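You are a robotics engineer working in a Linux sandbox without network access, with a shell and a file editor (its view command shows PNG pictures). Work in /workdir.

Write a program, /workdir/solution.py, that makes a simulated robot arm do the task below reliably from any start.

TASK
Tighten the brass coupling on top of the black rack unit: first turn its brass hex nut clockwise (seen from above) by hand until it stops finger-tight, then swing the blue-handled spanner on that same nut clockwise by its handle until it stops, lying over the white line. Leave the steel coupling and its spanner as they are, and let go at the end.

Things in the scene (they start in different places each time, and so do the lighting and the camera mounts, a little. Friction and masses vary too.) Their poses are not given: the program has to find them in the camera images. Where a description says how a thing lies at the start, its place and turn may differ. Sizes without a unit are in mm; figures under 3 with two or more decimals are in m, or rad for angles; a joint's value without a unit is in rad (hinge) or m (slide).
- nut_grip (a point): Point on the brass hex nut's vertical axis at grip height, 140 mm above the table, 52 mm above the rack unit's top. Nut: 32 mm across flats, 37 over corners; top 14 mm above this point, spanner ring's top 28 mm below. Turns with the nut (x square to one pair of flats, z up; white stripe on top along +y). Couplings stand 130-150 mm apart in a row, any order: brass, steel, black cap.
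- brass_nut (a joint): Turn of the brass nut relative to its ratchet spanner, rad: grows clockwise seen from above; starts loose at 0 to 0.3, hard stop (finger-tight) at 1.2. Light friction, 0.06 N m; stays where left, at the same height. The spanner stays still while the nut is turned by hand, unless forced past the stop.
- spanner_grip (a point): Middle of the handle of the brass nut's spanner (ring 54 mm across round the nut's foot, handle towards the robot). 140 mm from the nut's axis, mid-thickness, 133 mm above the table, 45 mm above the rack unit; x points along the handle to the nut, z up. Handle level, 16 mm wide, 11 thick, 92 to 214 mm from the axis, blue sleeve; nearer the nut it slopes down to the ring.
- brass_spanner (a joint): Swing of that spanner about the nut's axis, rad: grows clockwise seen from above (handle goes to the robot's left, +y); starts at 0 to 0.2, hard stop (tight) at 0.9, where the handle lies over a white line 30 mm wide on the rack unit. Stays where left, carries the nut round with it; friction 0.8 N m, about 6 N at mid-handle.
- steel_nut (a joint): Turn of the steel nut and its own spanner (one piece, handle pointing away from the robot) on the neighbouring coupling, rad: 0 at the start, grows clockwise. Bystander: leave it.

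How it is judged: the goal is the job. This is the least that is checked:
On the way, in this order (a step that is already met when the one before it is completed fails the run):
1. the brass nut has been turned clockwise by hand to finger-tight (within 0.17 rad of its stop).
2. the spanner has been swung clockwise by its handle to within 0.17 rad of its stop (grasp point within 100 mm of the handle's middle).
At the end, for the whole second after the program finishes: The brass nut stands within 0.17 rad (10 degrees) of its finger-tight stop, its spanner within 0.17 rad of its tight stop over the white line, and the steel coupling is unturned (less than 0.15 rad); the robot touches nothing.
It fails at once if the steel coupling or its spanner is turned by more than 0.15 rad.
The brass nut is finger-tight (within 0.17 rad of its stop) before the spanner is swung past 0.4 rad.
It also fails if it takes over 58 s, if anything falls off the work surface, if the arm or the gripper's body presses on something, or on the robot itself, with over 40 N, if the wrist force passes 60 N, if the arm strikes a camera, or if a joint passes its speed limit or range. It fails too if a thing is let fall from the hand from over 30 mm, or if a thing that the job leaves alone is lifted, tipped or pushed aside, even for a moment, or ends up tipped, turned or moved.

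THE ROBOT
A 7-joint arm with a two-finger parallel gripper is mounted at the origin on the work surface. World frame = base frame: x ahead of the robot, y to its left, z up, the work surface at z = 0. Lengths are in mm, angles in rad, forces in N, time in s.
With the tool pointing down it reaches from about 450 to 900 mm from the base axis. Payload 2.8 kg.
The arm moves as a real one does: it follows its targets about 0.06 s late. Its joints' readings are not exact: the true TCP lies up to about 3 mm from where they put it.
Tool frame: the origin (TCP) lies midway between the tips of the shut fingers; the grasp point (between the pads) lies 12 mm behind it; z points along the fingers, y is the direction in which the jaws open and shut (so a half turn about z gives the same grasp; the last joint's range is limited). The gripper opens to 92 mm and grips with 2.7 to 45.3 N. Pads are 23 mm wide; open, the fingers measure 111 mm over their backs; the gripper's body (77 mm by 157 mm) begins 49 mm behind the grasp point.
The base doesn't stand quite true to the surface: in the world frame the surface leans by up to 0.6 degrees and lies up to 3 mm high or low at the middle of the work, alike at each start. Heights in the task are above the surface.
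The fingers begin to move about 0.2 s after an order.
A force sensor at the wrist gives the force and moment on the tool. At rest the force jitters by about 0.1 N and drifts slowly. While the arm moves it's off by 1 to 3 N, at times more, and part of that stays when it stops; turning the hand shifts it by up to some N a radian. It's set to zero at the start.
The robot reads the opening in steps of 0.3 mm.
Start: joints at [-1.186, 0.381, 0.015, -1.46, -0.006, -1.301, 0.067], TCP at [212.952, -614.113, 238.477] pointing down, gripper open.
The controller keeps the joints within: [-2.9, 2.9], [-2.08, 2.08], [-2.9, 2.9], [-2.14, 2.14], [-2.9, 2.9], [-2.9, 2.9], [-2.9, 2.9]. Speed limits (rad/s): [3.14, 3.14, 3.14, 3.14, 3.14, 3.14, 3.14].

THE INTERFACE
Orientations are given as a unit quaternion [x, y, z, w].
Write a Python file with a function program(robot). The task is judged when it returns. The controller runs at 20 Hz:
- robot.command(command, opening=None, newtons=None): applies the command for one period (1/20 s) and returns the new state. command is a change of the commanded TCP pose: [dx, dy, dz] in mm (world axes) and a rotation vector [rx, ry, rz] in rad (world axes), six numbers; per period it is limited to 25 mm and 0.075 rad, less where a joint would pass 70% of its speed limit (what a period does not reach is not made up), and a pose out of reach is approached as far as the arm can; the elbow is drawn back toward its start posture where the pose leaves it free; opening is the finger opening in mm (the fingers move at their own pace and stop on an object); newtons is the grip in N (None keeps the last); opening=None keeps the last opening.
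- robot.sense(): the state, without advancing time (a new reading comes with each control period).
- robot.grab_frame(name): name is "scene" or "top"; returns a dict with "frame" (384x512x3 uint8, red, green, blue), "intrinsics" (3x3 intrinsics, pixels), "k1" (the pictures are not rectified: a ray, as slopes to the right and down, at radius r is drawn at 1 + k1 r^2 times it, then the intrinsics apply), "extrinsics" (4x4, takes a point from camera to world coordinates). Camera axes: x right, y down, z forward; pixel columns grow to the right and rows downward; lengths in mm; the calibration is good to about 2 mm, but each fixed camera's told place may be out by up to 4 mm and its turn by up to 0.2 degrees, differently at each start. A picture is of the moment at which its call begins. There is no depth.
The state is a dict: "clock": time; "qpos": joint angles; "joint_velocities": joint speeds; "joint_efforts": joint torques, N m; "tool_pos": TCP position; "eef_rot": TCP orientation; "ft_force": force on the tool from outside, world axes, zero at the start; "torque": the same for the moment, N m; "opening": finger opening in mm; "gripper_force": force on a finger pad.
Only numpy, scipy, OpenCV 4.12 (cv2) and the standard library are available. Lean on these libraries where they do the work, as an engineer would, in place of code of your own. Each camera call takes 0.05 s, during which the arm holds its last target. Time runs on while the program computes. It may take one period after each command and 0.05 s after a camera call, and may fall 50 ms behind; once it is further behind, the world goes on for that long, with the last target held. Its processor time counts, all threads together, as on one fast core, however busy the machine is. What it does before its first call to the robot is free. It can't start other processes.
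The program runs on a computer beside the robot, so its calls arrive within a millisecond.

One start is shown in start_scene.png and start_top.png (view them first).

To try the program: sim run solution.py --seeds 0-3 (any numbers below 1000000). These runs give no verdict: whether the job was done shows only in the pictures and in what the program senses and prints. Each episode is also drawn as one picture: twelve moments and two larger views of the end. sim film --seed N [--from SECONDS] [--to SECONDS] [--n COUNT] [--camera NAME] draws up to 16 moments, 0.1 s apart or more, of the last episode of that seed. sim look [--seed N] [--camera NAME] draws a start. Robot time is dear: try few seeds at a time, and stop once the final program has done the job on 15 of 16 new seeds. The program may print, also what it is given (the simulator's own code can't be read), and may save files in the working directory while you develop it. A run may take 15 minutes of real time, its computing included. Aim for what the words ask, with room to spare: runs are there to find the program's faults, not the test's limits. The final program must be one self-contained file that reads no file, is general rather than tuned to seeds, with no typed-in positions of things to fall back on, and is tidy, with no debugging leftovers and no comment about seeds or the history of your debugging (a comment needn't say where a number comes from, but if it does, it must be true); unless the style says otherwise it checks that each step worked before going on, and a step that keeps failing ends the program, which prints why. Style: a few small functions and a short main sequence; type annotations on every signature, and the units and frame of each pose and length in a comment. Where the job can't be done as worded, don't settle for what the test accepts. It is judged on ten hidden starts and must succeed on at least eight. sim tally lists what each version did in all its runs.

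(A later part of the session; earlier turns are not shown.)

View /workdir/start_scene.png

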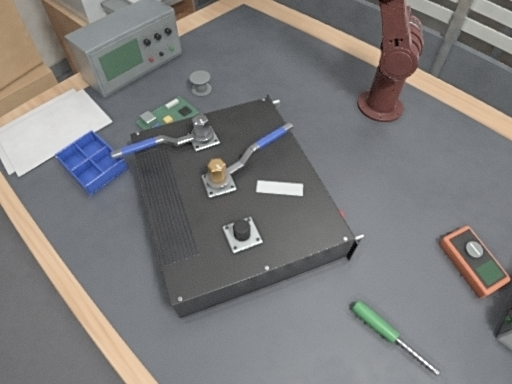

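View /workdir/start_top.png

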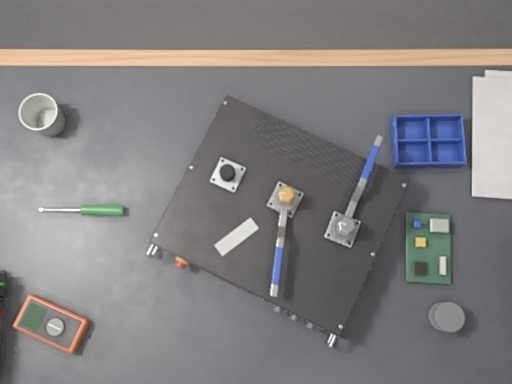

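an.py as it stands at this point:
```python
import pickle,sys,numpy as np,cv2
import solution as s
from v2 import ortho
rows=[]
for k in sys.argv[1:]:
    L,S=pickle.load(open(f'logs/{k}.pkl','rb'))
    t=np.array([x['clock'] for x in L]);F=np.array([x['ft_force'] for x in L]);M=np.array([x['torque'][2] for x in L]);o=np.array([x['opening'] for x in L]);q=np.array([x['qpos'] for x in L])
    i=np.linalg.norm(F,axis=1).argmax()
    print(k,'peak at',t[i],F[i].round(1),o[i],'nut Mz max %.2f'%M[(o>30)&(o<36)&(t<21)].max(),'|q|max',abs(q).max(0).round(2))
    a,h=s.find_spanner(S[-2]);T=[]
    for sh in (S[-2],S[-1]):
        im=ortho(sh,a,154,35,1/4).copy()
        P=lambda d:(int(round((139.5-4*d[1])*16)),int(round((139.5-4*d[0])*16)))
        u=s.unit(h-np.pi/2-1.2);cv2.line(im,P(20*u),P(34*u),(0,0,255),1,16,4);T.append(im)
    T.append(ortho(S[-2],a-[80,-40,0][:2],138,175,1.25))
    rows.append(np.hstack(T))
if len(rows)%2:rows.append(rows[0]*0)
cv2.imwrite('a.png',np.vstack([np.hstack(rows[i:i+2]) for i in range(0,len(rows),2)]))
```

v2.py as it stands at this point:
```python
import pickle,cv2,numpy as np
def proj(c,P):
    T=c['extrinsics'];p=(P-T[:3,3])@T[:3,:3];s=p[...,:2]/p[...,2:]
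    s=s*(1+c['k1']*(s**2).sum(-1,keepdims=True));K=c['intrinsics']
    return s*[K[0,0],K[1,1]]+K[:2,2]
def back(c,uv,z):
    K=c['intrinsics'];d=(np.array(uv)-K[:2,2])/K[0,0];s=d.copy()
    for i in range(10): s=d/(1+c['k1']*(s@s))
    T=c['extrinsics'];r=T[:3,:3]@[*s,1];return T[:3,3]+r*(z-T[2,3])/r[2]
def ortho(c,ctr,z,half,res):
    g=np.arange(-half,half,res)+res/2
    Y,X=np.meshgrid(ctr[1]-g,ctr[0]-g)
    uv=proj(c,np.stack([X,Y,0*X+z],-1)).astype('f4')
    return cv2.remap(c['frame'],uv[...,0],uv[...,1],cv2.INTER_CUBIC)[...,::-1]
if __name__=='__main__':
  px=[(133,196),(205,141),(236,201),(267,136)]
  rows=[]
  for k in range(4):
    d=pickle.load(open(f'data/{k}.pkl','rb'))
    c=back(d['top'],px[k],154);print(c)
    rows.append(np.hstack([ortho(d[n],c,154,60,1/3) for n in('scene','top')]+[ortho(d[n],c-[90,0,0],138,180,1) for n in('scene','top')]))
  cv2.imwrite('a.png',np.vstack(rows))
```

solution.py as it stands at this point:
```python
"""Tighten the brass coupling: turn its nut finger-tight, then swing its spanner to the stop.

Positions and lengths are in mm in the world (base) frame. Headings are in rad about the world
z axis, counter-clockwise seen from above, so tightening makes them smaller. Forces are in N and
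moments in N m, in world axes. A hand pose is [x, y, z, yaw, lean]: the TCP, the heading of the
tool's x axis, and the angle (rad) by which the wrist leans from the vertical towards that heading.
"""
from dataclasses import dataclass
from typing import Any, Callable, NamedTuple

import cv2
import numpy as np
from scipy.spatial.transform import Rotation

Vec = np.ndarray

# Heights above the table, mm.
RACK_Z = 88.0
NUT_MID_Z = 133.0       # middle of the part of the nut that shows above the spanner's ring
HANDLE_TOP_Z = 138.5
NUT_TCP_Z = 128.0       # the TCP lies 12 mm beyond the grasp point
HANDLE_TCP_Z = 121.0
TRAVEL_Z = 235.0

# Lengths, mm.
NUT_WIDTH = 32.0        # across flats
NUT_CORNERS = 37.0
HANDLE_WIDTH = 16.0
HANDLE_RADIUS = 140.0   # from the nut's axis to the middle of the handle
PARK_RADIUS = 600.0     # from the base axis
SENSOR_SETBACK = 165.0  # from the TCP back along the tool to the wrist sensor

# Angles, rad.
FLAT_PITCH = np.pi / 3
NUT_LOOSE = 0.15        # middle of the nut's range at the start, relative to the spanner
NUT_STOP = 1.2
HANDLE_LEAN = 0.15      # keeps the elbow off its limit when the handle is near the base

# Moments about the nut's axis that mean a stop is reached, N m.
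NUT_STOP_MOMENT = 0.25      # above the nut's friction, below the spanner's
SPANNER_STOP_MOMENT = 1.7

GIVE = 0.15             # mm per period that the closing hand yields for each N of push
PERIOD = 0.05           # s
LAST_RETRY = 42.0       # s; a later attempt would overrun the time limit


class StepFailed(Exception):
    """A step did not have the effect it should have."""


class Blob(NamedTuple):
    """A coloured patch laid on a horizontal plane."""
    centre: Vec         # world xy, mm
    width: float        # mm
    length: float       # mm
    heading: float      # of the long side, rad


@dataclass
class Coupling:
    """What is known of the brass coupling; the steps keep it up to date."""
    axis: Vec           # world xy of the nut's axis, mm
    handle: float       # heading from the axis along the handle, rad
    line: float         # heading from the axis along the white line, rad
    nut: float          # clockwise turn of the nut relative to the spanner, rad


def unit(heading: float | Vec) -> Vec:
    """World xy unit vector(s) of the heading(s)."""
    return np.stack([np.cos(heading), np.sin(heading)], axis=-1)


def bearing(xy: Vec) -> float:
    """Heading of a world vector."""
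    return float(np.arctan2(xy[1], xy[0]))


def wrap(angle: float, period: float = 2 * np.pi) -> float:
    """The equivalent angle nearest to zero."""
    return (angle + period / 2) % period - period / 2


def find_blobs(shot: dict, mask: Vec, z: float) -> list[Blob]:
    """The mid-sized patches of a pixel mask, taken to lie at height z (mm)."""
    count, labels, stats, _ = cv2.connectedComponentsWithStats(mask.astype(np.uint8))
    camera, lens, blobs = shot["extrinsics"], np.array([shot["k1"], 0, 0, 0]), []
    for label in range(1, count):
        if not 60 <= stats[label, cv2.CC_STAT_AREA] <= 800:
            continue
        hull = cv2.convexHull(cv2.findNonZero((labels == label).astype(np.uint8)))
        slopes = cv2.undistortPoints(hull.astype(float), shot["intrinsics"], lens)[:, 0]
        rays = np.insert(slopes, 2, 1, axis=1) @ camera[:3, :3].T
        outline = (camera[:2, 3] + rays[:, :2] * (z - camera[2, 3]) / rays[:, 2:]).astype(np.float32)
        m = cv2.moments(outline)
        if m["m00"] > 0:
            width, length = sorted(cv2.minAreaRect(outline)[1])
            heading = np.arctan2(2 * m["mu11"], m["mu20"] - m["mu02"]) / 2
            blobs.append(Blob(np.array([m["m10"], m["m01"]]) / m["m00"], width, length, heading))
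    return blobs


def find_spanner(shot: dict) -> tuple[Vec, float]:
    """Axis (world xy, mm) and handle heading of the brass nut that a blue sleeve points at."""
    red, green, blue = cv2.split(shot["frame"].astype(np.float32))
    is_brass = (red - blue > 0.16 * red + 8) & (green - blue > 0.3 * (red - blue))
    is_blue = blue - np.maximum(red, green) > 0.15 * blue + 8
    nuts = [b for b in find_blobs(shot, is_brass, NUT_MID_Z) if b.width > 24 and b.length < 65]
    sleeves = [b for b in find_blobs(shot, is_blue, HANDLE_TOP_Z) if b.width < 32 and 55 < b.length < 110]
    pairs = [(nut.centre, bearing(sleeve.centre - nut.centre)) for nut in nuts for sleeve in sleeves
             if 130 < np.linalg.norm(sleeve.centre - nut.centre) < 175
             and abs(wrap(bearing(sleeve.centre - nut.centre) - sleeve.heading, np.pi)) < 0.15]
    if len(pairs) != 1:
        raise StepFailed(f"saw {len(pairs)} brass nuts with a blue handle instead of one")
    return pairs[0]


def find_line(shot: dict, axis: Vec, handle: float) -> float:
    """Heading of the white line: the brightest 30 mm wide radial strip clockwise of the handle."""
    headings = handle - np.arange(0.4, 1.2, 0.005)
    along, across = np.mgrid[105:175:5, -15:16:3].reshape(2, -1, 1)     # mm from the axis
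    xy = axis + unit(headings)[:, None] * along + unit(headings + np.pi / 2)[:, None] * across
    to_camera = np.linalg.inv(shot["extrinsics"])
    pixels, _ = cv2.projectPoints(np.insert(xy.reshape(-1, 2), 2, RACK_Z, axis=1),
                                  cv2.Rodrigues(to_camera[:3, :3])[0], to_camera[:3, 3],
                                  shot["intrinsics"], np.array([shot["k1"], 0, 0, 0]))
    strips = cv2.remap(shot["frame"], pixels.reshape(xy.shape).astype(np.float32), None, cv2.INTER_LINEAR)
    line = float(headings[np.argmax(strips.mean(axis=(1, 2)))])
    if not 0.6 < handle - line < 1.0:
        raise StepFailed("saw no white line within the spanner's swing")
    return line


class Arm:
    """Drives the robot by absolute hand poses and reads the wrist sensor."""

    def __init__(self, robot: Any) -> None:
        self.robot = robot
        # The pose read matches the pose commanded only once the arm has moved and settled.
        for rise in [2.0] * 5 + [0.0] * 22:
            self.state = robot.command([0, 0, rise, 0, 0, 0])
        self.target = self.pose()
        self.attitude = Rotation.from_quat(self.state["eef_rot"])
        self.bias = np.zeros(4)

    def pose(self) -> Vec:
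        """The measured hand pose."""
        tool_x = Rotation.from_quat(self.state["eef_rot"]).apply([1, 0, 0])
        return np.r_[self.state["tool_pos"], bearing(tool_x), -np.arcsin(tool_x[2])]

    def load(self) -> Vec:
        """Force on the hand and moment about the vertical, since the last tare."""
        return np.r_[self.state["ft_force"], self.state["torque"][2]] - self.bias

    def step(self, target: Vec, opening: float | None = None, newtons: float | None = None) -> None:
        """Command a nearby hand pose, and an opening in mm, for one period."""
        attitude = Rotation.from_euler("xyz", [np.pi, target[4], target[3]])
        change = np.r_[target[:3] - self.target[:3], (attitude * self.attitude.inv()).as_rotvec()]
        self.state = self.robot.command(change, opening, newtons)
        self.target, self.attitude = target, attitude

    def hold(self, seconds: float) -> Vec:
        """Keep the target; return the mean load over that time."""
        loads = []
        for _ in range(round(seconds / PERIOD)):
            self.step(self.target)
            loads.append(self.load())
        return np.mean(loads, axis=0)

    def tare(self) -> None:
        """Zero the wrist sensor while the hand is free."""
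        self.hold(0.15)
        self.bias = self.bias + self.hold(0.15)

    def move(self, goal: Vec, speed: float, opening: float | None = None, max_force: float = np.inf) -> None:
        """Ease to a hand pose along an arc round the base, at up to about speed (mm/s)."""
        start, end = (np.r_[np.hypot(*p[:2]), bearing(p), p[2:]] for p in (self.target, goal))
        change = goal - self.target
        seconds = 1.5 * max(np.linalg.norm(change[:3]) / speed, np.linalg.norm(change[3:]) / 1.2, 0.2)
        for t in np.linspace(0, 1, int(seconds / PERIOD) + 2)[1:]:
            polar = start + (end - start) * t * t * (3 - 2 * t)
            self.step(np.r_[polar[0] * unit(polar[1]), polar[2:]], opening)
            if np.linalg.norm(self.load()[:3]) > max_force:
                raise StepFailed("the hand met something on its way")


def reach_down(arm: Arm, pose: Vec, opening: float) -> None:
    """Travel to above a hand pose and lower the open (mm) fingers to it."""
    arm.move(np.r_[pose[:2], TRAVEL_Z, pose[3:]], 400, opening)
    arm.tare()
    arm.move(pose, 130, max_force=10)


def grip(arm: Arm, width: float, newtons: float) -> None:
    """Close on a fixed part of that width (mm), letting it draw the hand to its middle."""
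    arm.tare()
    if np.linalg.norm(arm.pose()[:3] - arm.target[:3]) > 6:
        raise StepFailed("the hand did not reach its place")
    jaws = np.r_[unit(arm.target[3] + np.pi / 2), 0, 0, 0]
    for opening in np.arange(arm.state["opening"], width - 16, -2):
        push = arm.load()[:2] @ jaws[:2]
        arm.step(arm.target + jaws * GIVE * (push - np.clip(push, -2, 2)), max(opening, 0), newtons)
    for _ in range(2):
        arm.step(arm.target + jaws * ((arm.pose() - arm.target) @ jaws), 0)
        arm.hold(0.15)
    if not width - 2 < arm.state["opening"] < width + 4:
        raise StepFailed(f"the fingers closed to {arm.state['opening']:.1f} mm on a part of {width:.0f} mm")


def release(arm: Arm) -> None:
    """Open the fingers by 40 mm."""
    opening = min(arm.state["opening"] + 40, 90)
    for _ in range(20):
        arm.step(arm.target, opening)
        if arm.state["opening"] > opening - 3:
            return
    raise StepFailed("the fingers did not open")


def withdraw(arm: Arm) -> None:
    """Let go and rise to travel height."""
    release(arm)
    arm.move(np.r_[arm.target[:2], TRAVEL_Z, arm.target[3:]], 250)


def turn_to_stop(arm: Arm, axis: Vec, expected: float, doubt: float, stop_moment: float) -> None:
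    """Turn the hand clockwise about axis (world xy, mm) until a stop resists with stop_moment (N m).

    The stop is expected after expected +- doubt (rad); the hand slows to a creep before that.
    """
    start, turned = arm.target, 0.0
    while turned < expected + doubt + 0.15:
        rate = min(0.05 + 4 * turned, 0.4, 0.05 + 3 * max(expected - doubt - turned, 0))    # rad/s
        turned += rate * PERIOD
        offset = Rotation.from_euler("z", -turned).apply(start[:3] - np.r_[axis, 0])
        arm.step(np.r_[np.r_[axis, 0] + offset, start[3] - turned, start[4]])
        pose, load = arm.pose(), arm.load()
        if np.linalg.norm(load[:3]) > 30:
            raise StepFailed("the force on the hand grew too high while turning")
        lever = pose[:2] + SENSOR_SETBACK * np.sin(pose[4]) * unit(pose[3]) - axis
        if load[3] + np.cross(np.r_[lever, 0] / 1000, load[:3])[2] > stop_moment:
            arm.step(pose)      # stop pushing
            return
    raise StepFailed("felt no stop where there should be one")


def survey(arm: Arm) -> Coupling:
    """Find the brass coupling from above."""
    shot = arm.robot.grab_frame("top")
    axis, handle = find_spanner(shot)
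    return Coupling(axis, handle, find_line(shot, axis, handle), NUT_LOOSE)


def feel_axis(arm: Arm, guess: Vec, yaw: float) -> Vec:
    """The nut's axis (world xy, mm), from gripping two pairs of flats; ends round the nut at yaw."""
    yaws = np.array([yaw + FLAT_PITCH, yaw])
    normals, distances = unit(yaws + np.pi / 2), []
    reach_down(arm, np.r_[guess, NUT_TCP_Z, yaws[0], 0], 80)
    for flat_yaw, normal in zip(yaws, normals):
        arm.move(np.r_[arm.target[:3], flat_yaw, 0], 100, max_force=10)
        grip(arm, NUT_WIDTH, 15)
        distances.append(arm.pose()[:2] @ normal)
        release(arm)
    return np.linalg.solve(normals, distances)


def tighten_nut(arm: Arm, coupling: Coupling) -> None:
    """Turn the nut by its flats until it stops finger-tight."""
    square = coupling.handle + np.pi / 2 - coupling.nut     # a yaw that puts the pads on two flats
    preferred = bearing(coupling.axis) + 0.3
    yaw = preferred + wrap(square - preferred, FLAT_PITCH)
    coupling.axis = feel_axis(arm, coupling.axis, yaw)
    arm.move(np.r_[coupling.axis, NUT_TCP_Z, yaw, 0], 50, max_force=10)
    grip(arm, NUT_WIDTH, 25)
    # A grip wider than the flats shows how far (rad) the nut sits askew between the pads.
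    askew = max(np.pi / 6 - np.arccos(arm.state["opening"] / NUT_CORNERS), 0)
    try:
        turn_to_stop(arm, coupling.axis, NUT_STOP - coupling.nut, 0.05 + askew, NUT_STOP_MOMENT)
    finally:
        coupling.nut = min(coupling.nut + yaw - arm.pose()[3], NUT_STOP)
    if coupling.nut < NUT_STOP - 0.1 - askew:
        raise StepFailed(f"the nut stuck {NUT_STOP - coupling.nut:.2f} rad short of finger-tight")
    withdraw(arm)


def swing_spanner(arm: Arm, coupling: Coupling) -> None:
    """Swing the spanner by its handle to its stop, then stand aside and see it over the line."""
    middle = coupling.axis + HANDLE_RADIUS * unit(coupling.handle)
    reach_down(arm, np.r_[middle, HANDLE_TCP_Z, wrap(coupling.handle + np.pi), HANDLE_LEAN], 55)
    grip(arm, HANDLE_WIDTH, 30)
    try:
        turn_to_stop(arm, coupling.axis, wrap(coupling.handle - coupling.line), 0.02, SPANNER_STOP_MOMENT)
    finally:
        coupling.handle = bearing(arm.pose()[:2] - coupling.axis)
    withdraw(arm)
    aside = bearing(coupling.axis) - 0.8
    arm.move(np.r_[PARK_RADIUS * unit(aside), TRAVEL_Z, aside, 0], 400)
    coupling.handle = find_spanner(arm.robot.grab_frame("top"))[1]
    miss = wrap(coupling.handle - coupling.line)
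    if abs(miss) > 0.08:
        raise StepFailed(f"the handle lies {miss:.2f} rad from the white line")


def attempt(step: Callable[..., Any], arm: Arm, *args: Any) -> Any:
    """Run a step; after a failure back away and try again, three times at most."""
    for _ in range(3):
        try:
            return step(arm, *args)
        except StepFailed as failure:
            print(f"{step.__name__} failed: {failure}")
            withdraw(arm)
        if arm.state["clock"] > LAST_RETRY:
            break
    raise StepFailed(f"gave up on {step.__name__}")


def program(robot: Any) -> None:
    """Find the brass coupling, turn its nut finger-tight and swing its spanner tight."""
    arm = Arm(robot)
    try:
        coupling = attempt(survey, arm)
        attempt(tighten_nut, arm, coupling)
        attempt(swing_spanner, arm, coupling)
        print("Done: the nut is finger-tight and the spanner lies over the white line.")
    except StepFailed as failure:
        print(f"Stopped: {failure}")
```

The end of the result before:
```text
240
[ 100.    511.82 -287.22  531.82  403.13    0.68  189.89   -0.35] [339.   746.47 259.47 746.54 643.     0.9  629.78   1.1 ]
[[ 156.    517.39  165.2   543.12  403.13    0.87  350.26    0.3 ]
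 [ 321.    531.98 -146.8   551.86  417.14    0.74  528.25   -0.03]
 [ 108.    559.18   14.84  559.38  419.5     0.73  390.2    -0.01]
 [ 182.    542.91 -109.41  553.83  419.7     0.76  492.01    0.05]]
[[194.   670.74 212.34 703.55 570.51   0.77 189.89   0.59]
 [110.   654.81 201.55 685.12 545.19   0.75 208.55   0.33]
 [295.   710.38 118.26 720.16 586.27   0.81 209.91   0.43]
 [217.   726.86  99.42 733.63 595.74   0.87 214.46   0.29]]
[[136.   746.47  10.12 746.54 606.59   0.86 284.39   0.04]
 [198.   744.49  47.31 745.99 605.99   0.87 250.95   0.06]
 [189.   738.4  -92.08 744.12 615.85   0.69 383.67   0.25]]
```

```bash
cd /workdir; sed -i 's/a later attempt would overrun/a later attempt could overrun/' solution.py; cat solution.py wrap.txt > dev.py; sim run dev.py --seeds 156,194,136
cat solution.py > fault.py; cat >> fault.py <<'E'

_survey, _turn, _n = survey, turn_to_stop, [0]
def survey(arm):
    c=_survey(arm); c.axis=c.axis+[6,6]; return c
def turn_to_stop(arm,axis,expected,doubt,m):
    _n[0]+=1
    _turn(arm,axis,expected-0.6 if _n[0] in (1,3) else expected,doubt,m)
E
cat wrap.txt >> fault.py; sim run fault.py --seeds 1; python3 an.py 7 8 9 10
```

View /workdir/a.png

```text
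seed 156: ran (35.3 s)
  peaks (forces smoothed over 0.04 s; joint_speed as a share of its limit): {'wrist_N': 15.34, 'joint_speed': 0.36}
  printed:
    Done: the nut is finger-tight and the spanner lies over the white line.
    log 9
seed 194: ran (34.4 s)
  peaks (forces smoothed over 0.04 s; joint_speed as a share of its limit): {'wrist_N': 12.12, 'joint_speed': 0.37}
  printed:
    Done: the nut is finger-tight and the spanner lies over the white line.
    log 8
seed 136: ran (34.15 s)
  peaks (forces smoothed over 0.04 s; joint_speed as a share of its limit): {'wrist_N': 14.61, 'joint_speed': 0.35}
  printed:
    Done: the nut is finger-tight and the spanner lies over the white line.
    log 7
seed 136 drawn, picture: /workdir/pics/film_14_136.png
seed 156 drawn, picture: /workdir/pics/film_14_156.png
seed 194 drawn, picture: /workdir/pics/film_14_194.png
3 run
seed 1: ran (52.15 s)
  peaks (forces smoothed over 0.04 s; joint_speed as a share of its limit): {'wrist_N': 15.47, 'joint_speed': 0.38}
  printed:
    tighten_nut failed: felt no stop where there should be one
    swing_spanner failed: felt no stop where there should be one
    Stopped: gave up on swing_spanner
    log 10
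seed 1 drawn, picture: /workdir/pics/film_15_1.png
1 run
7 peak at 8.3 [-11.5   0.8   6.6] 39.312 nut Mz max 0.39 |q|max [1.19 0.61 0.49 1.68 0.23 1.42 1.33]
8 peak at 30.05 [-6.4 -3.9 10.3] 16.128 nut Mz max 0.39 |q|max [1.19 0.57 0.54 1.71 0.23 1.4  1.62]
9 peak at 8.7 [-12.9  -2.5   9.2] 35.28 nut Mz max 0.41 |q|max [1.19 0.38 0.49 2.04 0.19 1.36 1.26]
10 peak at 8.4 [-14.3   2.7   8.2] 49.056 nut Mz max 0.16 |q|max [1.19 0.58 0.51 1.71 0.22 1.4  1.55]
```

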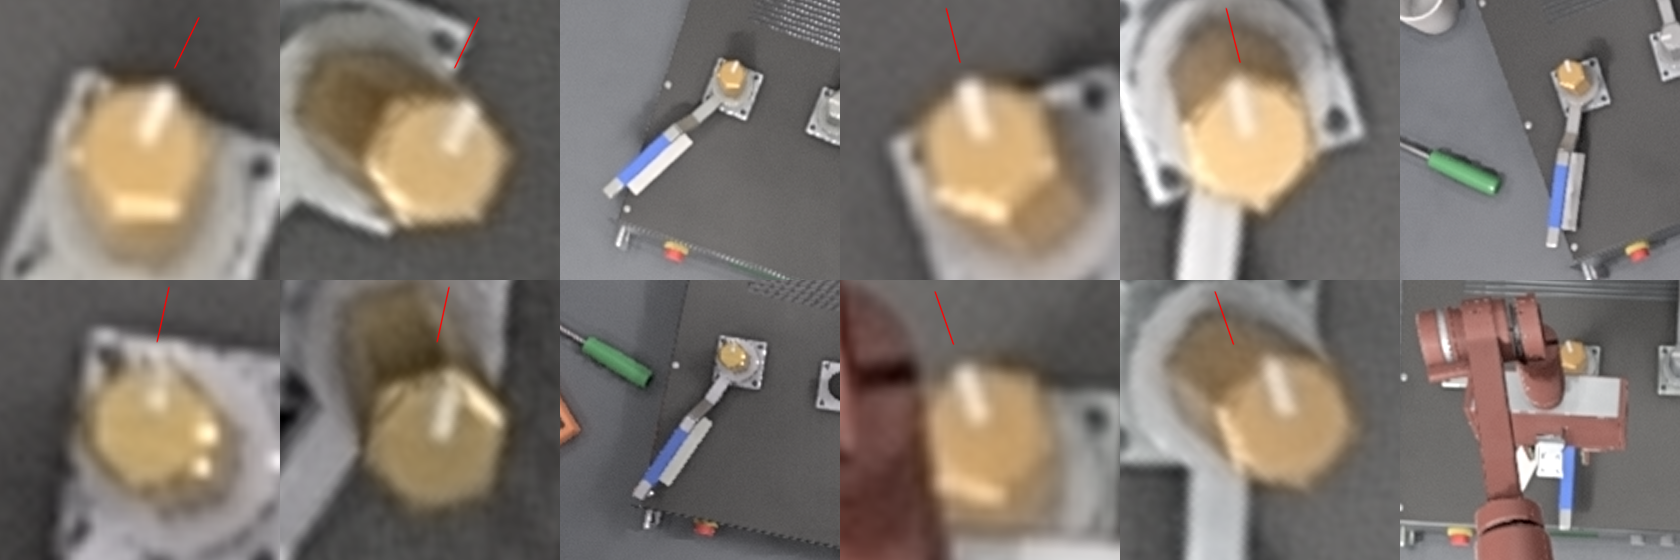

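```bash
cd /workdir; sed -i 's/in (1,3)/== 2/' fault.py; sim run fault.py --seeds 2; sim run solution.py --seeds 5000-5007; sed -n 130,320p solution.py
```

```text
seed 2: ran (42.5 s)
  peaks (forces smoothed over 0.04 s; joint_speed as a share of its limit): {'wrist_N': 14.28, 'joint_speed': 0.36}
  printed:
    swing_spanner failed: felt no stop where there should be one
    Done: the nut is finger-tight and the spanner lies over the white line.
    log 11
seed 2 drawn, picture: /workdir/pics/film_16_2.png
1 run
seed 5000: ran (34.6 s)
  peaks (forces smoothed over 0.04 s; joint_speed as a share of its limit): {'wrist_N': 14.57, 'joint_speed': 0.37}
  printed:
    Done: the nut is finger-tight and the spanner lies over the white line.
seed 5001: ran (38.25 s)
  peaks (forces smoothed over 0.04 s; joint_speed as a share of its limit): {'wrist_N': 14.86, 'joint_speed': 0.38}
  printed:
    Done: the nut is finger-tight and the spanner lies over the white line.
seed 5002: ran (33.95 s)
  peaks (forces smoothed over 0.04 s; joint_speed as a share of its limit): {'wrist_N': 14.65, 'joint_speed': 0.35}
  printed:
    Done: the nut is finger-tight and the spanner lies over the white line.
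seed 5003: ran (34.5 s)
  peaks (forces smoothed over 0.04 s; joint_speed as a share of its limit): {'wrist_N': 12.91, 'joint_speed': 0.39}
  printed:
    Done: the nut is finger-tight and the spanner lies over the white line.
seed 5004: ran (36.6 s)
  peaks (forces smoothed over 0.04 s; joint_speed as a share of its limit): {'wrist_N': 10.31, 'joint_speed': 0.37}
  printed:
    Done: the nut is finger-tight and the spanner lies over the white line.
seed 5005: ran (33.45 s)
  peaks (forces smoothed over 0.04 s; joint_speed as a share of its limit): {'wrist_N': 10.23, 'joint_speed': 0.39}
  printed:
    Done: the nut is finger-tight and the spanner lies over the white line.
seed 5006: ran (33.45 s)
  peaks (forces smoothed over 0.04 s; joint_speed as a share of its limit): {'wrist_N': 12.62, 'joint_speed': 0.35}
  printed:
    Done: the nut is finger-tight and the spanner lies over the white line.
seed 5007: ran (34.9 s)
  peaks (forces smoothed over 0.04 s; joint_speed as a share of its limit): {'wrist_N': 12.01, 'joint_speed': 0.38}
  printed:
    Done: the nut is finger-tight and the spanner lies over the white line.
seed 5000 drawn, picture: /workdir/pics/film_24_5000.png
seed 5001 drawn, picture: /workdir/pics/film_24_5001.png
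seed 5002 drawn, picture: /workdir/pics/film_24_5002.png
seed 5003 drawn, picture: /workdir/pics/film_24_5003.png
seed 5004 drawn, picture: /workdir/pics/film_24_5004.png
seed 5005 drawn, picture: /workdir/pics/film_24_5005.png
seed 5006 drawn, picture: /workdir/pics/film_24_5006.png
seed 5007 drawn, picture: /workdir/pics/film_24_5007.png
8 run
        raise StepFailed("saw no white line within the spanner's swing")
    return line


class Arm:
    """Drives the robot by absolute hand poses and reads the wrist sensor."""

    def __init__(self, robot: Any) -> None:
        self.robot = robot
        # The pose read matches the pose commanded only once the arm has moved and settled.
        for rise in [2.0] * 5 + [0.0] * 22:
            self.state = robot.command([0, 0, rise, 0, 0, 0])
        self.target = self.pose()
        self.attitude = Rotation.from_quat(self.state["eef_rot"])
        self.bias = np.zeros(4)

    def pose(self) -> Vec:
        """The measured hand pose."""
        tool_x = Rotation.from_quat(self.state["eef_rot"]).apply([1, 0, 0])
        return np.r_[self.state["tool_pos"], bearing(tool_x), -np.arcsin(tool_x[2])]

    def load(self) -> Vec:
        """Force on the hand and moment about the vertical, since the last tare."""
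        return np.r_[self.state["ft_force"], self.state["torque"][2]] - self.bias

    def step(self, target: Vec, opening: float | None = None, newtons: float | None = None) -> None:
        """Command a nearby hand pose, and an opening in mm, for one period."""
        attitude = Rotation.from_euler("xyz", [np.pi, target[4], target[3]])
        change = np.r_[target[:3] - self.target[:3], (attitude * self.attitude.inv()).as_rotvec()]
        self.state = self.robot.command(change, opening, newtons)
        self.target, self.attitude = target, attitude

    def hold(self, seconds: float) -> Vec:
        """Keep the target; return the mean load over that time."""
        loads = []
        for _ in range(round(seconds / PERIOD)):
            self.step(self.target)
            loads.append(self.load())
        return np.mean(loads, axis=0)

    def tare(self) -> None:
        """Zero the wrist sensor while the hand is free."""
        self.hold(0.15)
        self.bias = self.bias + self.hold(0.15)

    def move(self, goal: Vec, speed: float, opening: float | None = None, max_force: float = np.inf) -> None:
        """Ease to a hand pose along an arc round the base, at up to about speed (mm/s)."""
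        start, end = (np.r_[np.hypot(*p[:2]), bearing(p), p[2:]] for p in (self.target, goal))
        change = goal - self.target
        seconds = 1.5 * max(np.linalg.norm(change[:3]) / speed, np.linalg.norm(change[3:]) / 1.2, 0.2)
        for t in np.linspace(0, 1, int(seconds / PERIOD) + 2)[1:]:
            polar = start + (end - start) * t * t * (3 - 2 * t)
            self.step(np.r_[polar[0] * unit(polar[1]), polar[2:]], opening)
            if np.linalg.norm(self.load()[:3]) > max_force:
                raise StepFailed("the hand met something on its way")


def reach_down(arm: Arm, pose: Vec, opening: float) -> None:
    """Travel to above a hand pose and lower the open (mm) fingers to it."""
    arm.move(np.r_[pose[:2], TRAVEL_Z, pose[3:]], 400, opening)
    arm.tare()
    arm.move(pose, 130, max_force=10)


def grip(arm: Arm, width: float, newtons: float) -> None:
    """Close on a fixed part of that width (mm), letting it draw the hand to its middle."""
    arm.tare()
    if np.linalg.norm(arm.pose()[:3] - arm.target[:3]) > 6:
        raise StepFailed("the hand did not reach its place")
    jaws = np.r_[unit(arm.target[3] + np.pi / 2), 0, 0, 0]
    for opening in np.arange(arm.state["opening"], width - 16, -2):
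        push = arm.load()[:2] @ jaws[:2]
        arm.step(arm.target + jaws * GIVE * (push - np.clip(push, -2, 2)), max(opening, 0), newtons)
    for _ in range(2):
        arm.step(arm.target + jaws * ((arm.pose() - arm.target) @ jaws), 0)
        arm.hold(0.15)
    if not width - 2 < arm.state["opening"] < width + 4:
        raise StepFailed(f"the fingers closed to {arm.state['opening']:.1f} mm on a part of {width:.0f} mm")


def release(arm: Arm) -> None:
    """Open the fingers by 40 mm."""
    opening = min(arm.state["opening"] + 40, 90)
    for _ in range(20):
        arm.step(arm.target, opening)
        if arm.state["opening"] > opening - 3:
            return
    raise StepFailed("the fingers did not open")


def withdraw(arm: Arm) -> None:
    """Let go and rise to travel height."""
    release(arm)
    arm.move(np.r_[arm.target[:2], TRAVEL_Z, arm.target[3:]], 250)


def turn_to_stop(arm: Arm, axis: Vec, expected: float, doubt: float, stop_moment: float) -> None:
    """Turn the hand clockwise about axis (world xy, mm) until a stop resists with stop_moment (N m).

    The stop is expected after expected +- doubt (rad); the hand slows to a creep before that.
    """
    start, turned = arm.target, 0.0
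    while turned < expected + doubt + 0.15:
        rate = min(0.05 + 4 * turned, 0.4, 0.05 + 3 * max(expected - doubt - turned, 0))    # rad/s
        turned += rate * PERIOD
        offset = Rotation.from_euler("z", -turned).apply(start[:3] - np.r_[axis, 0])
        arm.step(np.r_[np.r_[axis, 0] + offset, start[3] - turned, start[4]])
        pose, load = arm.pose(), arm.load()
        if np.linalg.norm(load[:3]) > 30:
            raise StepFailed("the force on the hand grew too high while turning")
        lever = pose[:2] + SENSOR_SETBACK * np.sin(pose[4]) * unit(pose[3]) - axis
        if load[3] + np.cross(np.r_[lever, 0] / 1000, load[:3])[2] > stop_moment:
            arm.step(pose)      # stop pushing
            return
    raise StepFailed("felt no stop where there should be one")


def survey(arm: Arm) -> Coupling:
    """Find the brass coupling from above."""
    shot = arm.robot.grab_frame("top")
    axis, handle = find_spanner(shot)
    return Coupling(axis, handle, find_line(shot, axis, handle), NUT_LOOSE)


def feel_axis(arm: Arm, guess: Vec, yaw: float) -> Vec:
    """The nut's axis (world xy, mm), from gripping two pairs of flats; ends round the nut at yaw."""
    yaws = np.array([yaw + FLAT_PITCH, yaw])
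    normals, distances = unit(yaws + np.pi / 2), []
    reach_down(arm, np.r_[guess, NUT_TCP_Z, yaws[0], 0], 80)
    for flat_yaw, normal in zip(yaws, normals):
        arm.move(np.r_[arm.target[:3], flat_yaw, 0], 100, max_force=10)
        grip(arm, NUT_WIDTH, 15)
        distances.append(arm.pose()[:2] @ normal)
        release(arm)
    return np.linalg.solve(normals, distances)


def tighten_nut(arm: Arm, coupling: Coupling) -> None:
    """Turn the nut by its flats until it stops finger-tight."""
    square = coupling.handle + np.pi / 2 - coupling.nut     # a yaw that puts the pads on two flats
    preferred = bearing(coupling.axis) + 0.3
    yaw = preferred + wrap(square - preferred, FLAT_PITCH)
    coupling.axis = feel_axis(arm, coupling.axis, yaw)
    arm.move(np.r_[coupling.axis, NUT_TCP_Z, yaw, 0], 50, max_force=10)
    grip(arm, NUT_WIDTH, 25)
    # A grip wider than the flats shows how far (rad) the nut sits askew between the pads.
    askew = max(np.pi / 6 - np.arccos(arm.state["opening"] / NUT_CORNERS), 0)
    try:
        turn_to_stop(arm, coupling.axis, NUT_STOP - coupling.nut, 0.05 + askew, NUT_STOP_MOMENT)
    finally:
        coupling.nut = min(coupling.nut + yaw - arm.pose()[3], NUT_STOP)
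    if coupling.nut < NUT_STOP - 0.1 - askew:
        raise StepFailed(f"the nut stuck {NUT_STOP - coupling.nut:.2f} rad short of finger-tight")
    withdraw(arm)


def swing_spanner(arm: Arm, coupling: Coupling) -> None:
    """Swing the spanner by its handle to its stop, then stand aside and see it over the line."""
    middle = coupling.axis + HANDLE_RADIUS * unit(coupling.handle)
    reach_down(arm, np.r_[middle, HANDLE_TCP_Z, wrap(coupling.handle + np.pi), HANDLE_LEAN], 55)
    grip(arm, HANDLE_WIDTH, 30)
    try:
        turn_to_stop(arm, coupling.axis, wrap(coupling.handle - coupling.line), 0.02, SPANNER_STOP_MOMENT)
    finally:
        coupling.handle = bearing(arm.pose()[:2] - coupling.axis)
    withdraw(arm)
    aside = bearing(coupling.axis) - 0.8
    arm.move(np.r_[PARK_RADIUS * unit(aside), TRAVEL_Z, aside, 0], 400)
    coupling.handle = find_spanner(arm.robot.grab_frame("top"))[1]
    miss = wrap(coupling.handle - coupling.line)
    if abs(miss) > 0.08:
        raise StepFailed(f"the handle lies {miss:.2f} rad from the white line")


def attempt(step: Callable[..., Any], arm: Arm, *args: Any) -> Any:
    """Run a step; after a failure back away and try again, three times at most."""
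    for _ in range(3):
        try:
            return step(arm, *args)
        except StepFailed as failure:
            print(f"{step.__name__} failed: {failure}")
            withdraw(arm)
        if arm.state["clock"] > LAST_RETRY:
            break
    raise StepFailed(f"gave up on {step.__name__}")


def program(robot: Any) -> None:
    """Find the brass coupling, turn its nut finger-tight and swing its spanner tight."""
    arm = Arm(robot)
    try:
```

```bash
cd /workdir; sim run solution.py --seeds 5008-5015 | grep -v drawn; sim tally; python3 -c "
import cv2,glob,numpy as np
im=[cv2.imread(glob.glob(f'pics/film_*_{s}.png')[0])[675:,:600] for s in range(5000,5016)]
im=[i[30:420,40:520] for i in im]
cv2.imwrite('a.png',np.vstack([np.hstack(im[i:i+4]) for i in range(0,16,4)]))"
```

View /workdir/a.png

View /workdir/pics/film_24_5001.png

```text
seed 5008: ran (37.95 s)
  peaks (forces smoothed over 0.04 s; joint_speed as a share of its limit): {'wrist_N': 11.31, 'joint_speed': 0.38}
  printed:
    Done: the nut is finger-tight and the spanner lies over the white line.
seed 5009: ran (33.95 s)
  peaks (forces smoothed over 0.04 s; joint_speed as a share of its limit): {'wrist_N': 13.69, 'joint_speed': 0.39}
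  printed:
    Done: the nut is finger-tight and the spanner lies over the white line.
seed 5010: ran (38.85 s)
  peaks (forces smoothed over 0.04 s; joint_speed as a share of its limit): {'wrist_N': 14.31, 'joint_speed': 0.38}
  printed:
    Done: the nut is finger-tight and the spanner lies over the white line.
seed 5011: ran (34.1 s)
  peaks (forces smoothed over 0.04 s; joint_speed as a share of its limit): {'wrist_N': 12.17, 'joint_speed': 0.36}
  printed:
    Done: the nut is finger-tight and the spanner lies over the white line.
seed 5012: ran (37.25 s)
  peaks (forces smoothed over 0.04 s; joint_speed as a share of its limit): {'wrist_N': 14.54, 'joint_speed': 0.37}
  printed:
    Done: the nut is finger-tight and the spanner lies over the white line.
seed 5013: ran (34.55 s)
  peaks (forces smoothed over 0.04 s; joint_speed as a share of its limit): {'wrist_N': 13.16, 'joint_speed': 0.36}
  printed:
    Done: the nut is finger-tight and the spanner lies over the white line.
seed 5014: ran (34.8 s)
  peaks (forces smoothed over 0.04 s; joint_speed as a share of its limit): {'wrist_N': 13.54, 'joint_speed': 0.36}
  printed:
    Done: the nut is finger-tight and the spanner lies over the white line.
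seed 5015: ran (34.8 s)
  peaks (forces smoothed over 0.04 s; joint_speed as a share of its limit): {'wrist_N': 13.58, 'joint_speed': 0.39}
  printed:
    Done: the nut is finger-tight and the spanner lies over the white line.
8 run
version 1, grab.py: 4 runs, on seeds 0-3; peak wrist force 0 N, highest fall 0 mm, largest shift of a thing to be left alone 0 mm
version 2, dev.py: 1 runs, on seeds 2; peak wrist force 18 N, highest fall 0 mm, largest shift of a thing to be left alone 0 mm
version 3, dev.py: 2 runs, on seeds 0-1; peak wrist force 21 N, highest fall 0 mm, largest shift of a thing to be left alone 0 mm
version 4, dev.py: 4 runs, on seeds 101,108,133,135; peak wrist force 20 N, highest fall 0 mm, largest shift of a thing to be left alone 0 mm
version 5, dev.py: 3 runs, on seeds 136,156,194; peak wrist force 15 N, highest fall 0 mm, largest shift of a thing to be left alone 0 mm
version 6, fault.py: 1 runs, on seeds 1; peak wrist force 16 N, highest fall 0 mm, largest shift of a thing to be left alone 0 mm
version 7, fault.py: 1 runs, on seeds 2; peak wrist force 14 N, highest fall 0 mm, largest shift of a thing to be left alone 0 mm
version 8, solution.py as it stands: 16 runs, on seeds 5000-5015; peak wrist force 15 N, highest fall 0 mm, largest shift of a thing to be left alone 0 mm
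```

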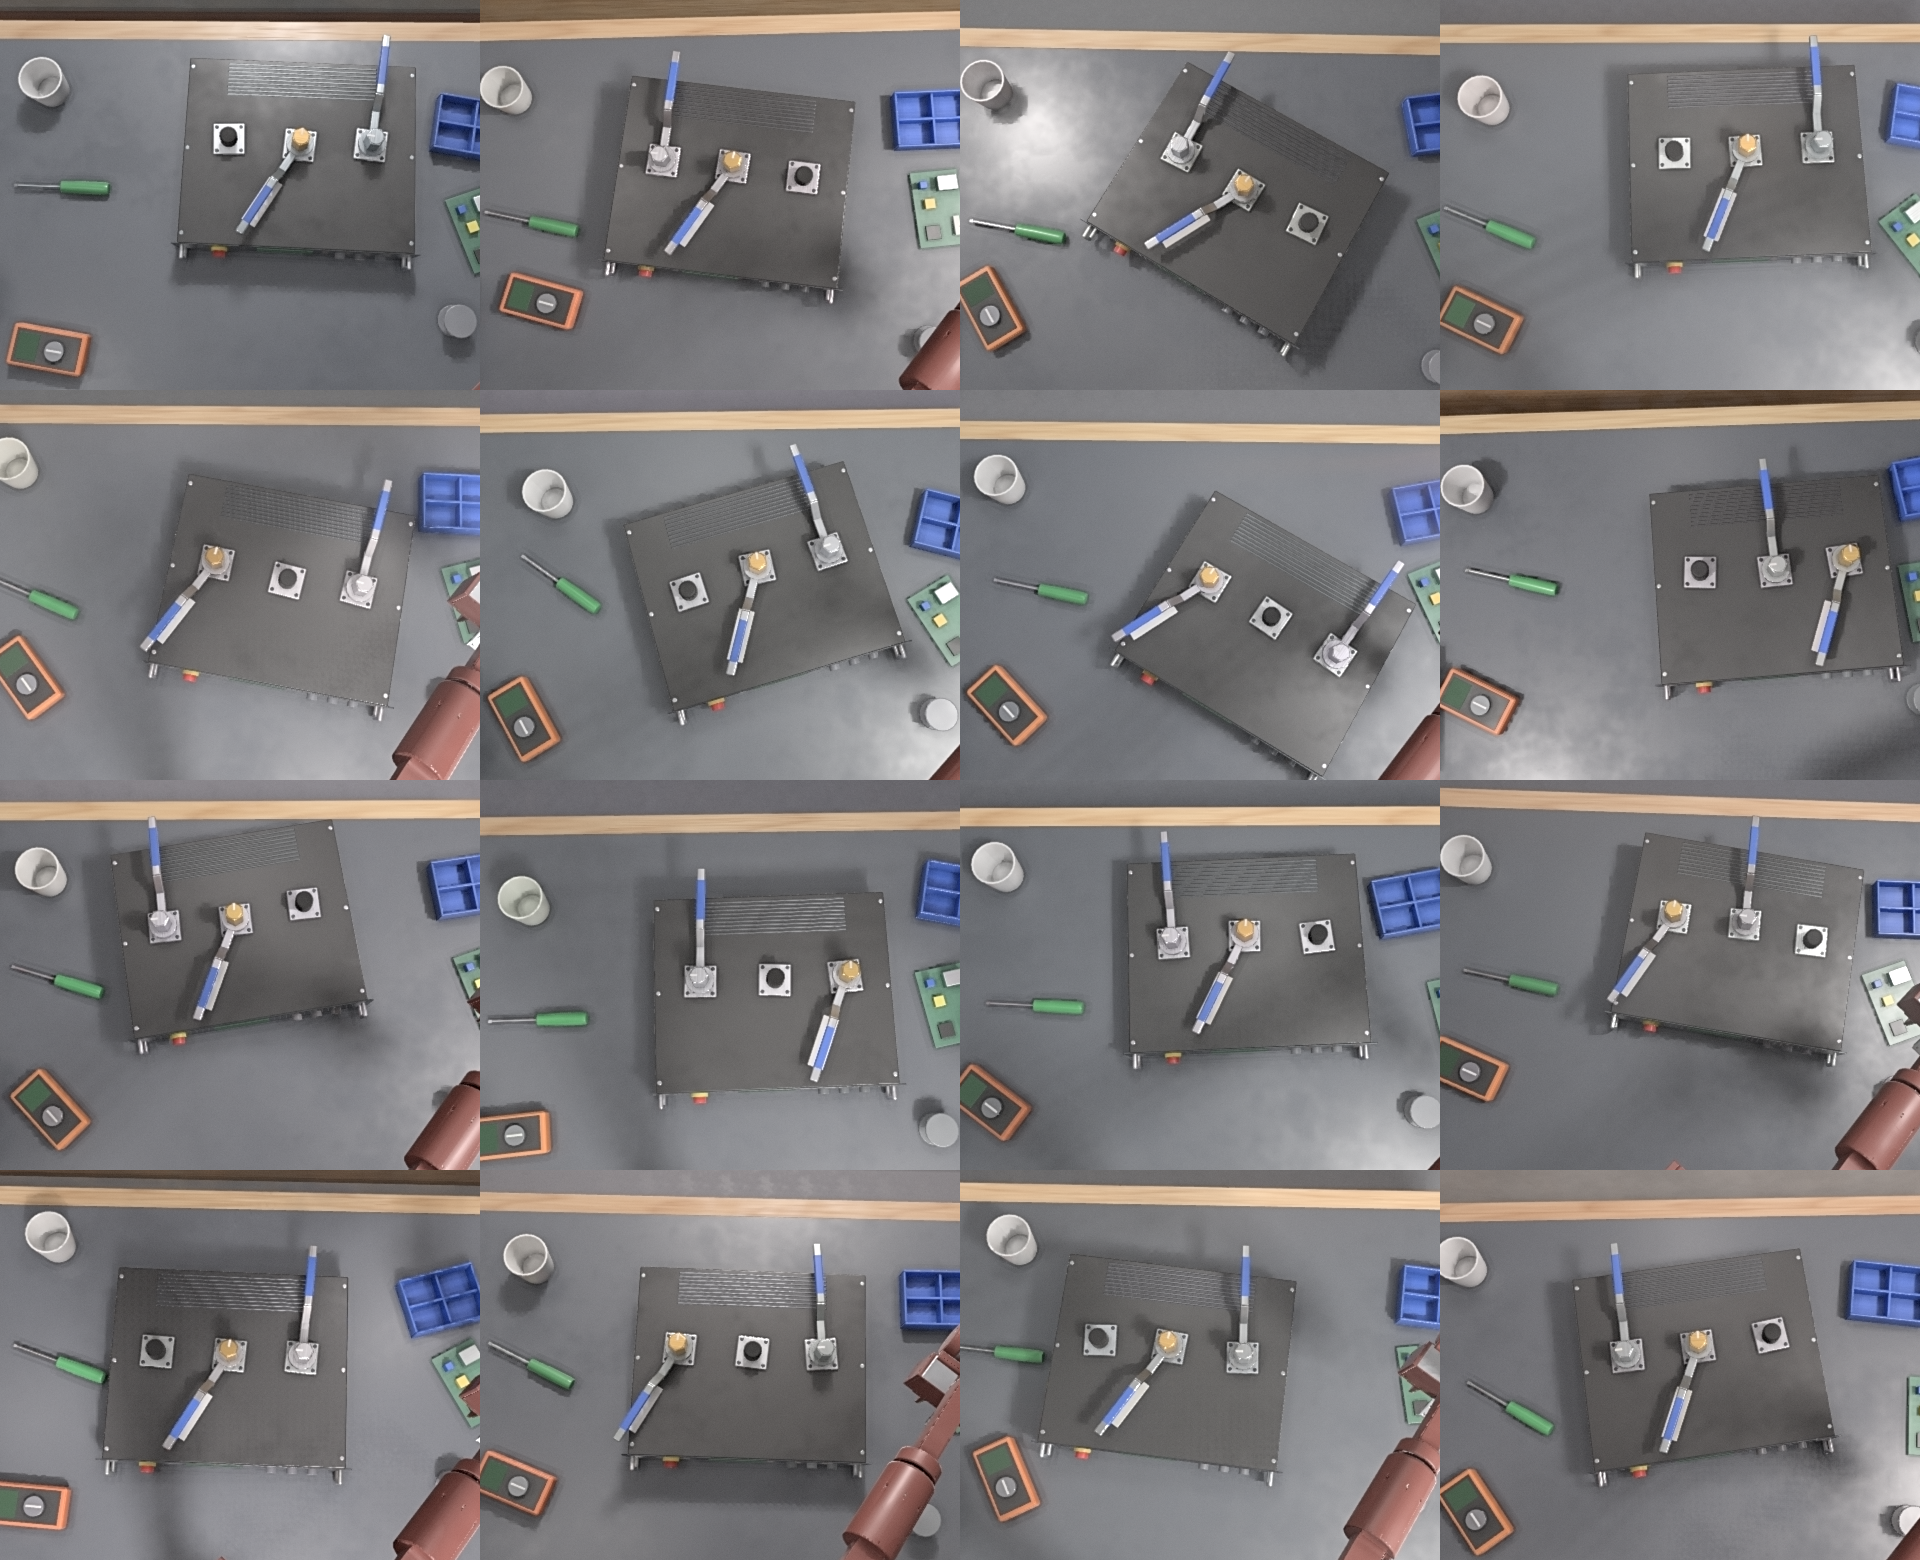

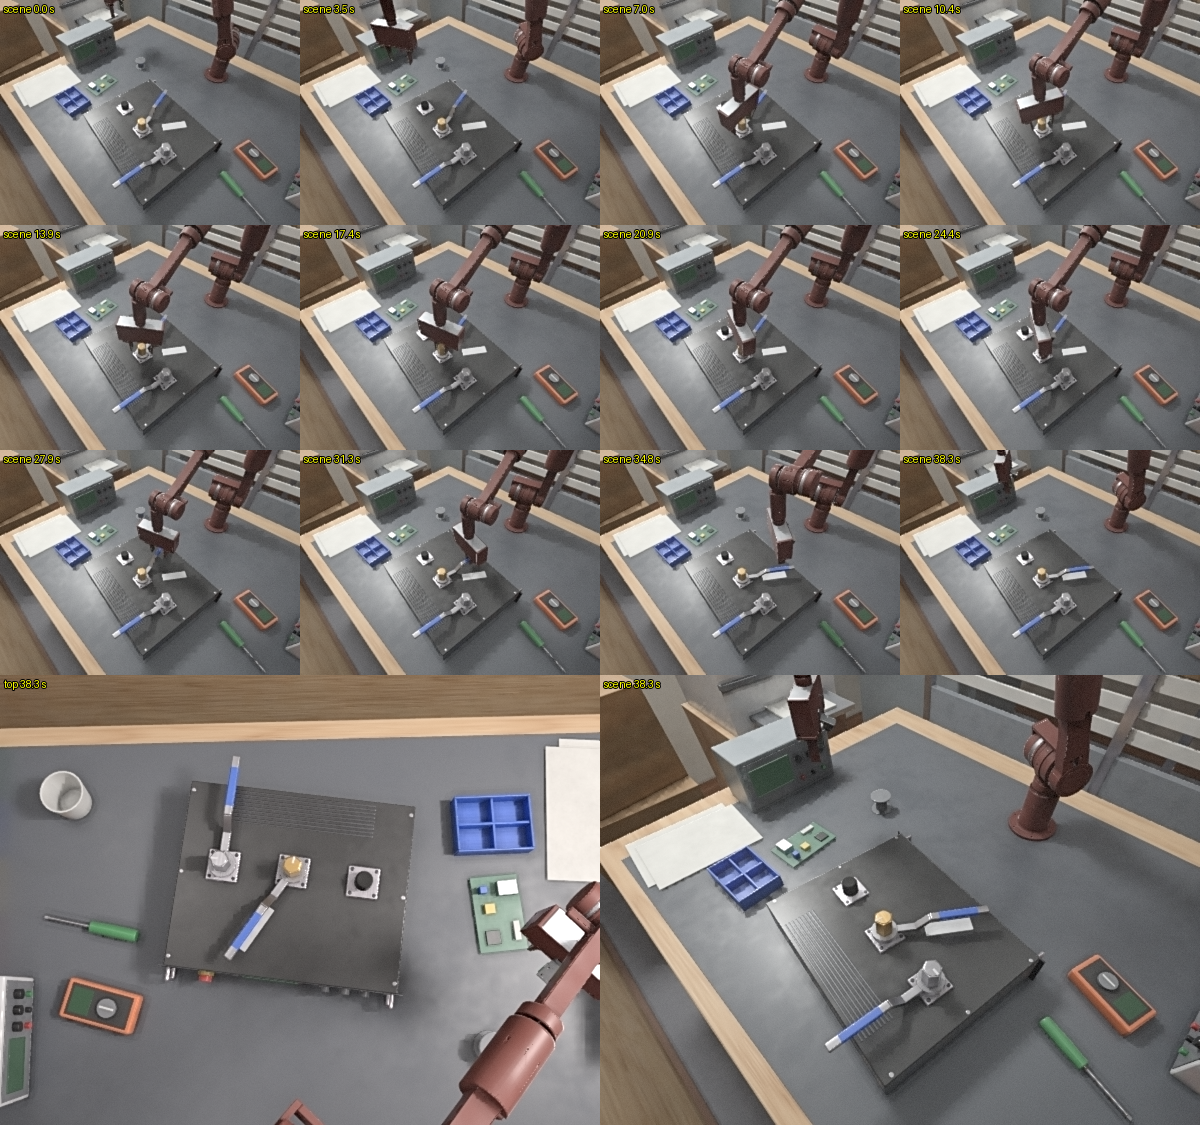

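```bash
cd /workdir; cat > z.py <<'E'
import cv2,glob,numpy as np,pickle
import solution as s
from v2 import ortho
base=pickle.load(open('data/0.pkl','rb'))['top'];T=[]
for k in range(5000,5016):
    im=cv2.resize(cv2.imread(glob.glob(f'pics/film_*_{k}.png')[0])[675:,:600],(512,384),interpolation=cv2.INTER_CUBIC)
    sh=dict(base,frame=im[...,::-1].copy());a,h=s.find_spanner(sh)
    im=ortho(sh,a,154,35,1/4).copy();P=lambda d:(int((139.5-4*d[1])*16),int((139.5-4*d[0])*16))
    u=s.unit(h-np.pi/2-1.2);cv2.line(im,P(20*u),P(34*u),(0,0,255),1,16,4);T.append(im)
cv2.imwrite('a.png',np.vstack([np.hstack(T[i:i+4]) for i in range(0,16,4)]))
E
python3 z.py; mkdir -p scratch; mv an.py chk.py dev.py fault.py grab.py pl.py tv*.py v.py v2.py vis.py z.py wrap.txt *_all.png data logs looks scratch/; rm -rf __pycache__; ls; sim tally | tail -1
```

View /workdir/a.png

```text
a.png
pics
scratch
solution.py
start_scene.png
start_top.png
version 8, solution.py as it stands: 16 runs, on seeds 5000-5015; peak wrist force 15 N, highest fall 0 mm, largest shift of a thing to be left alone 0 mm
```

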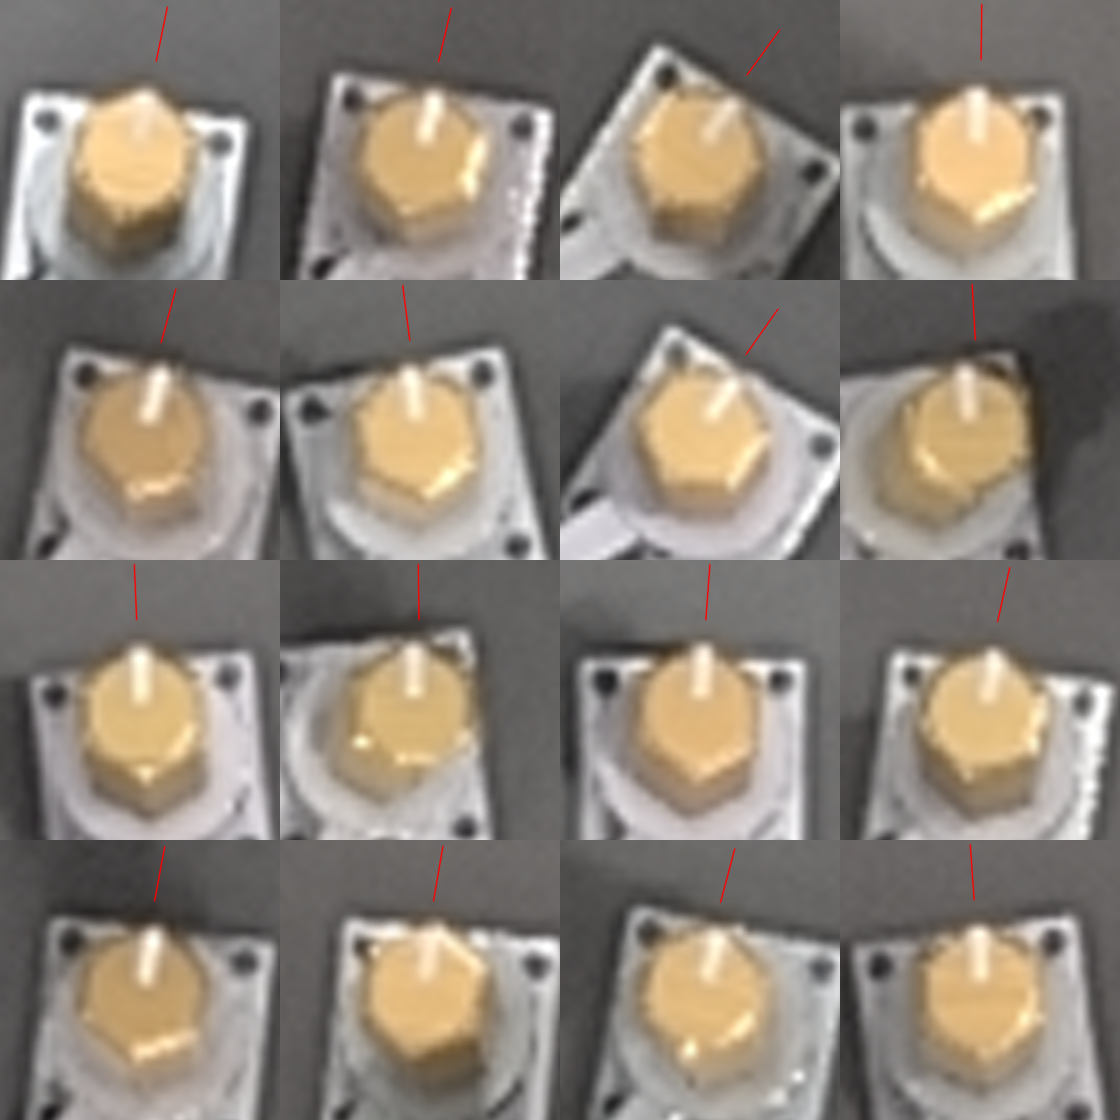

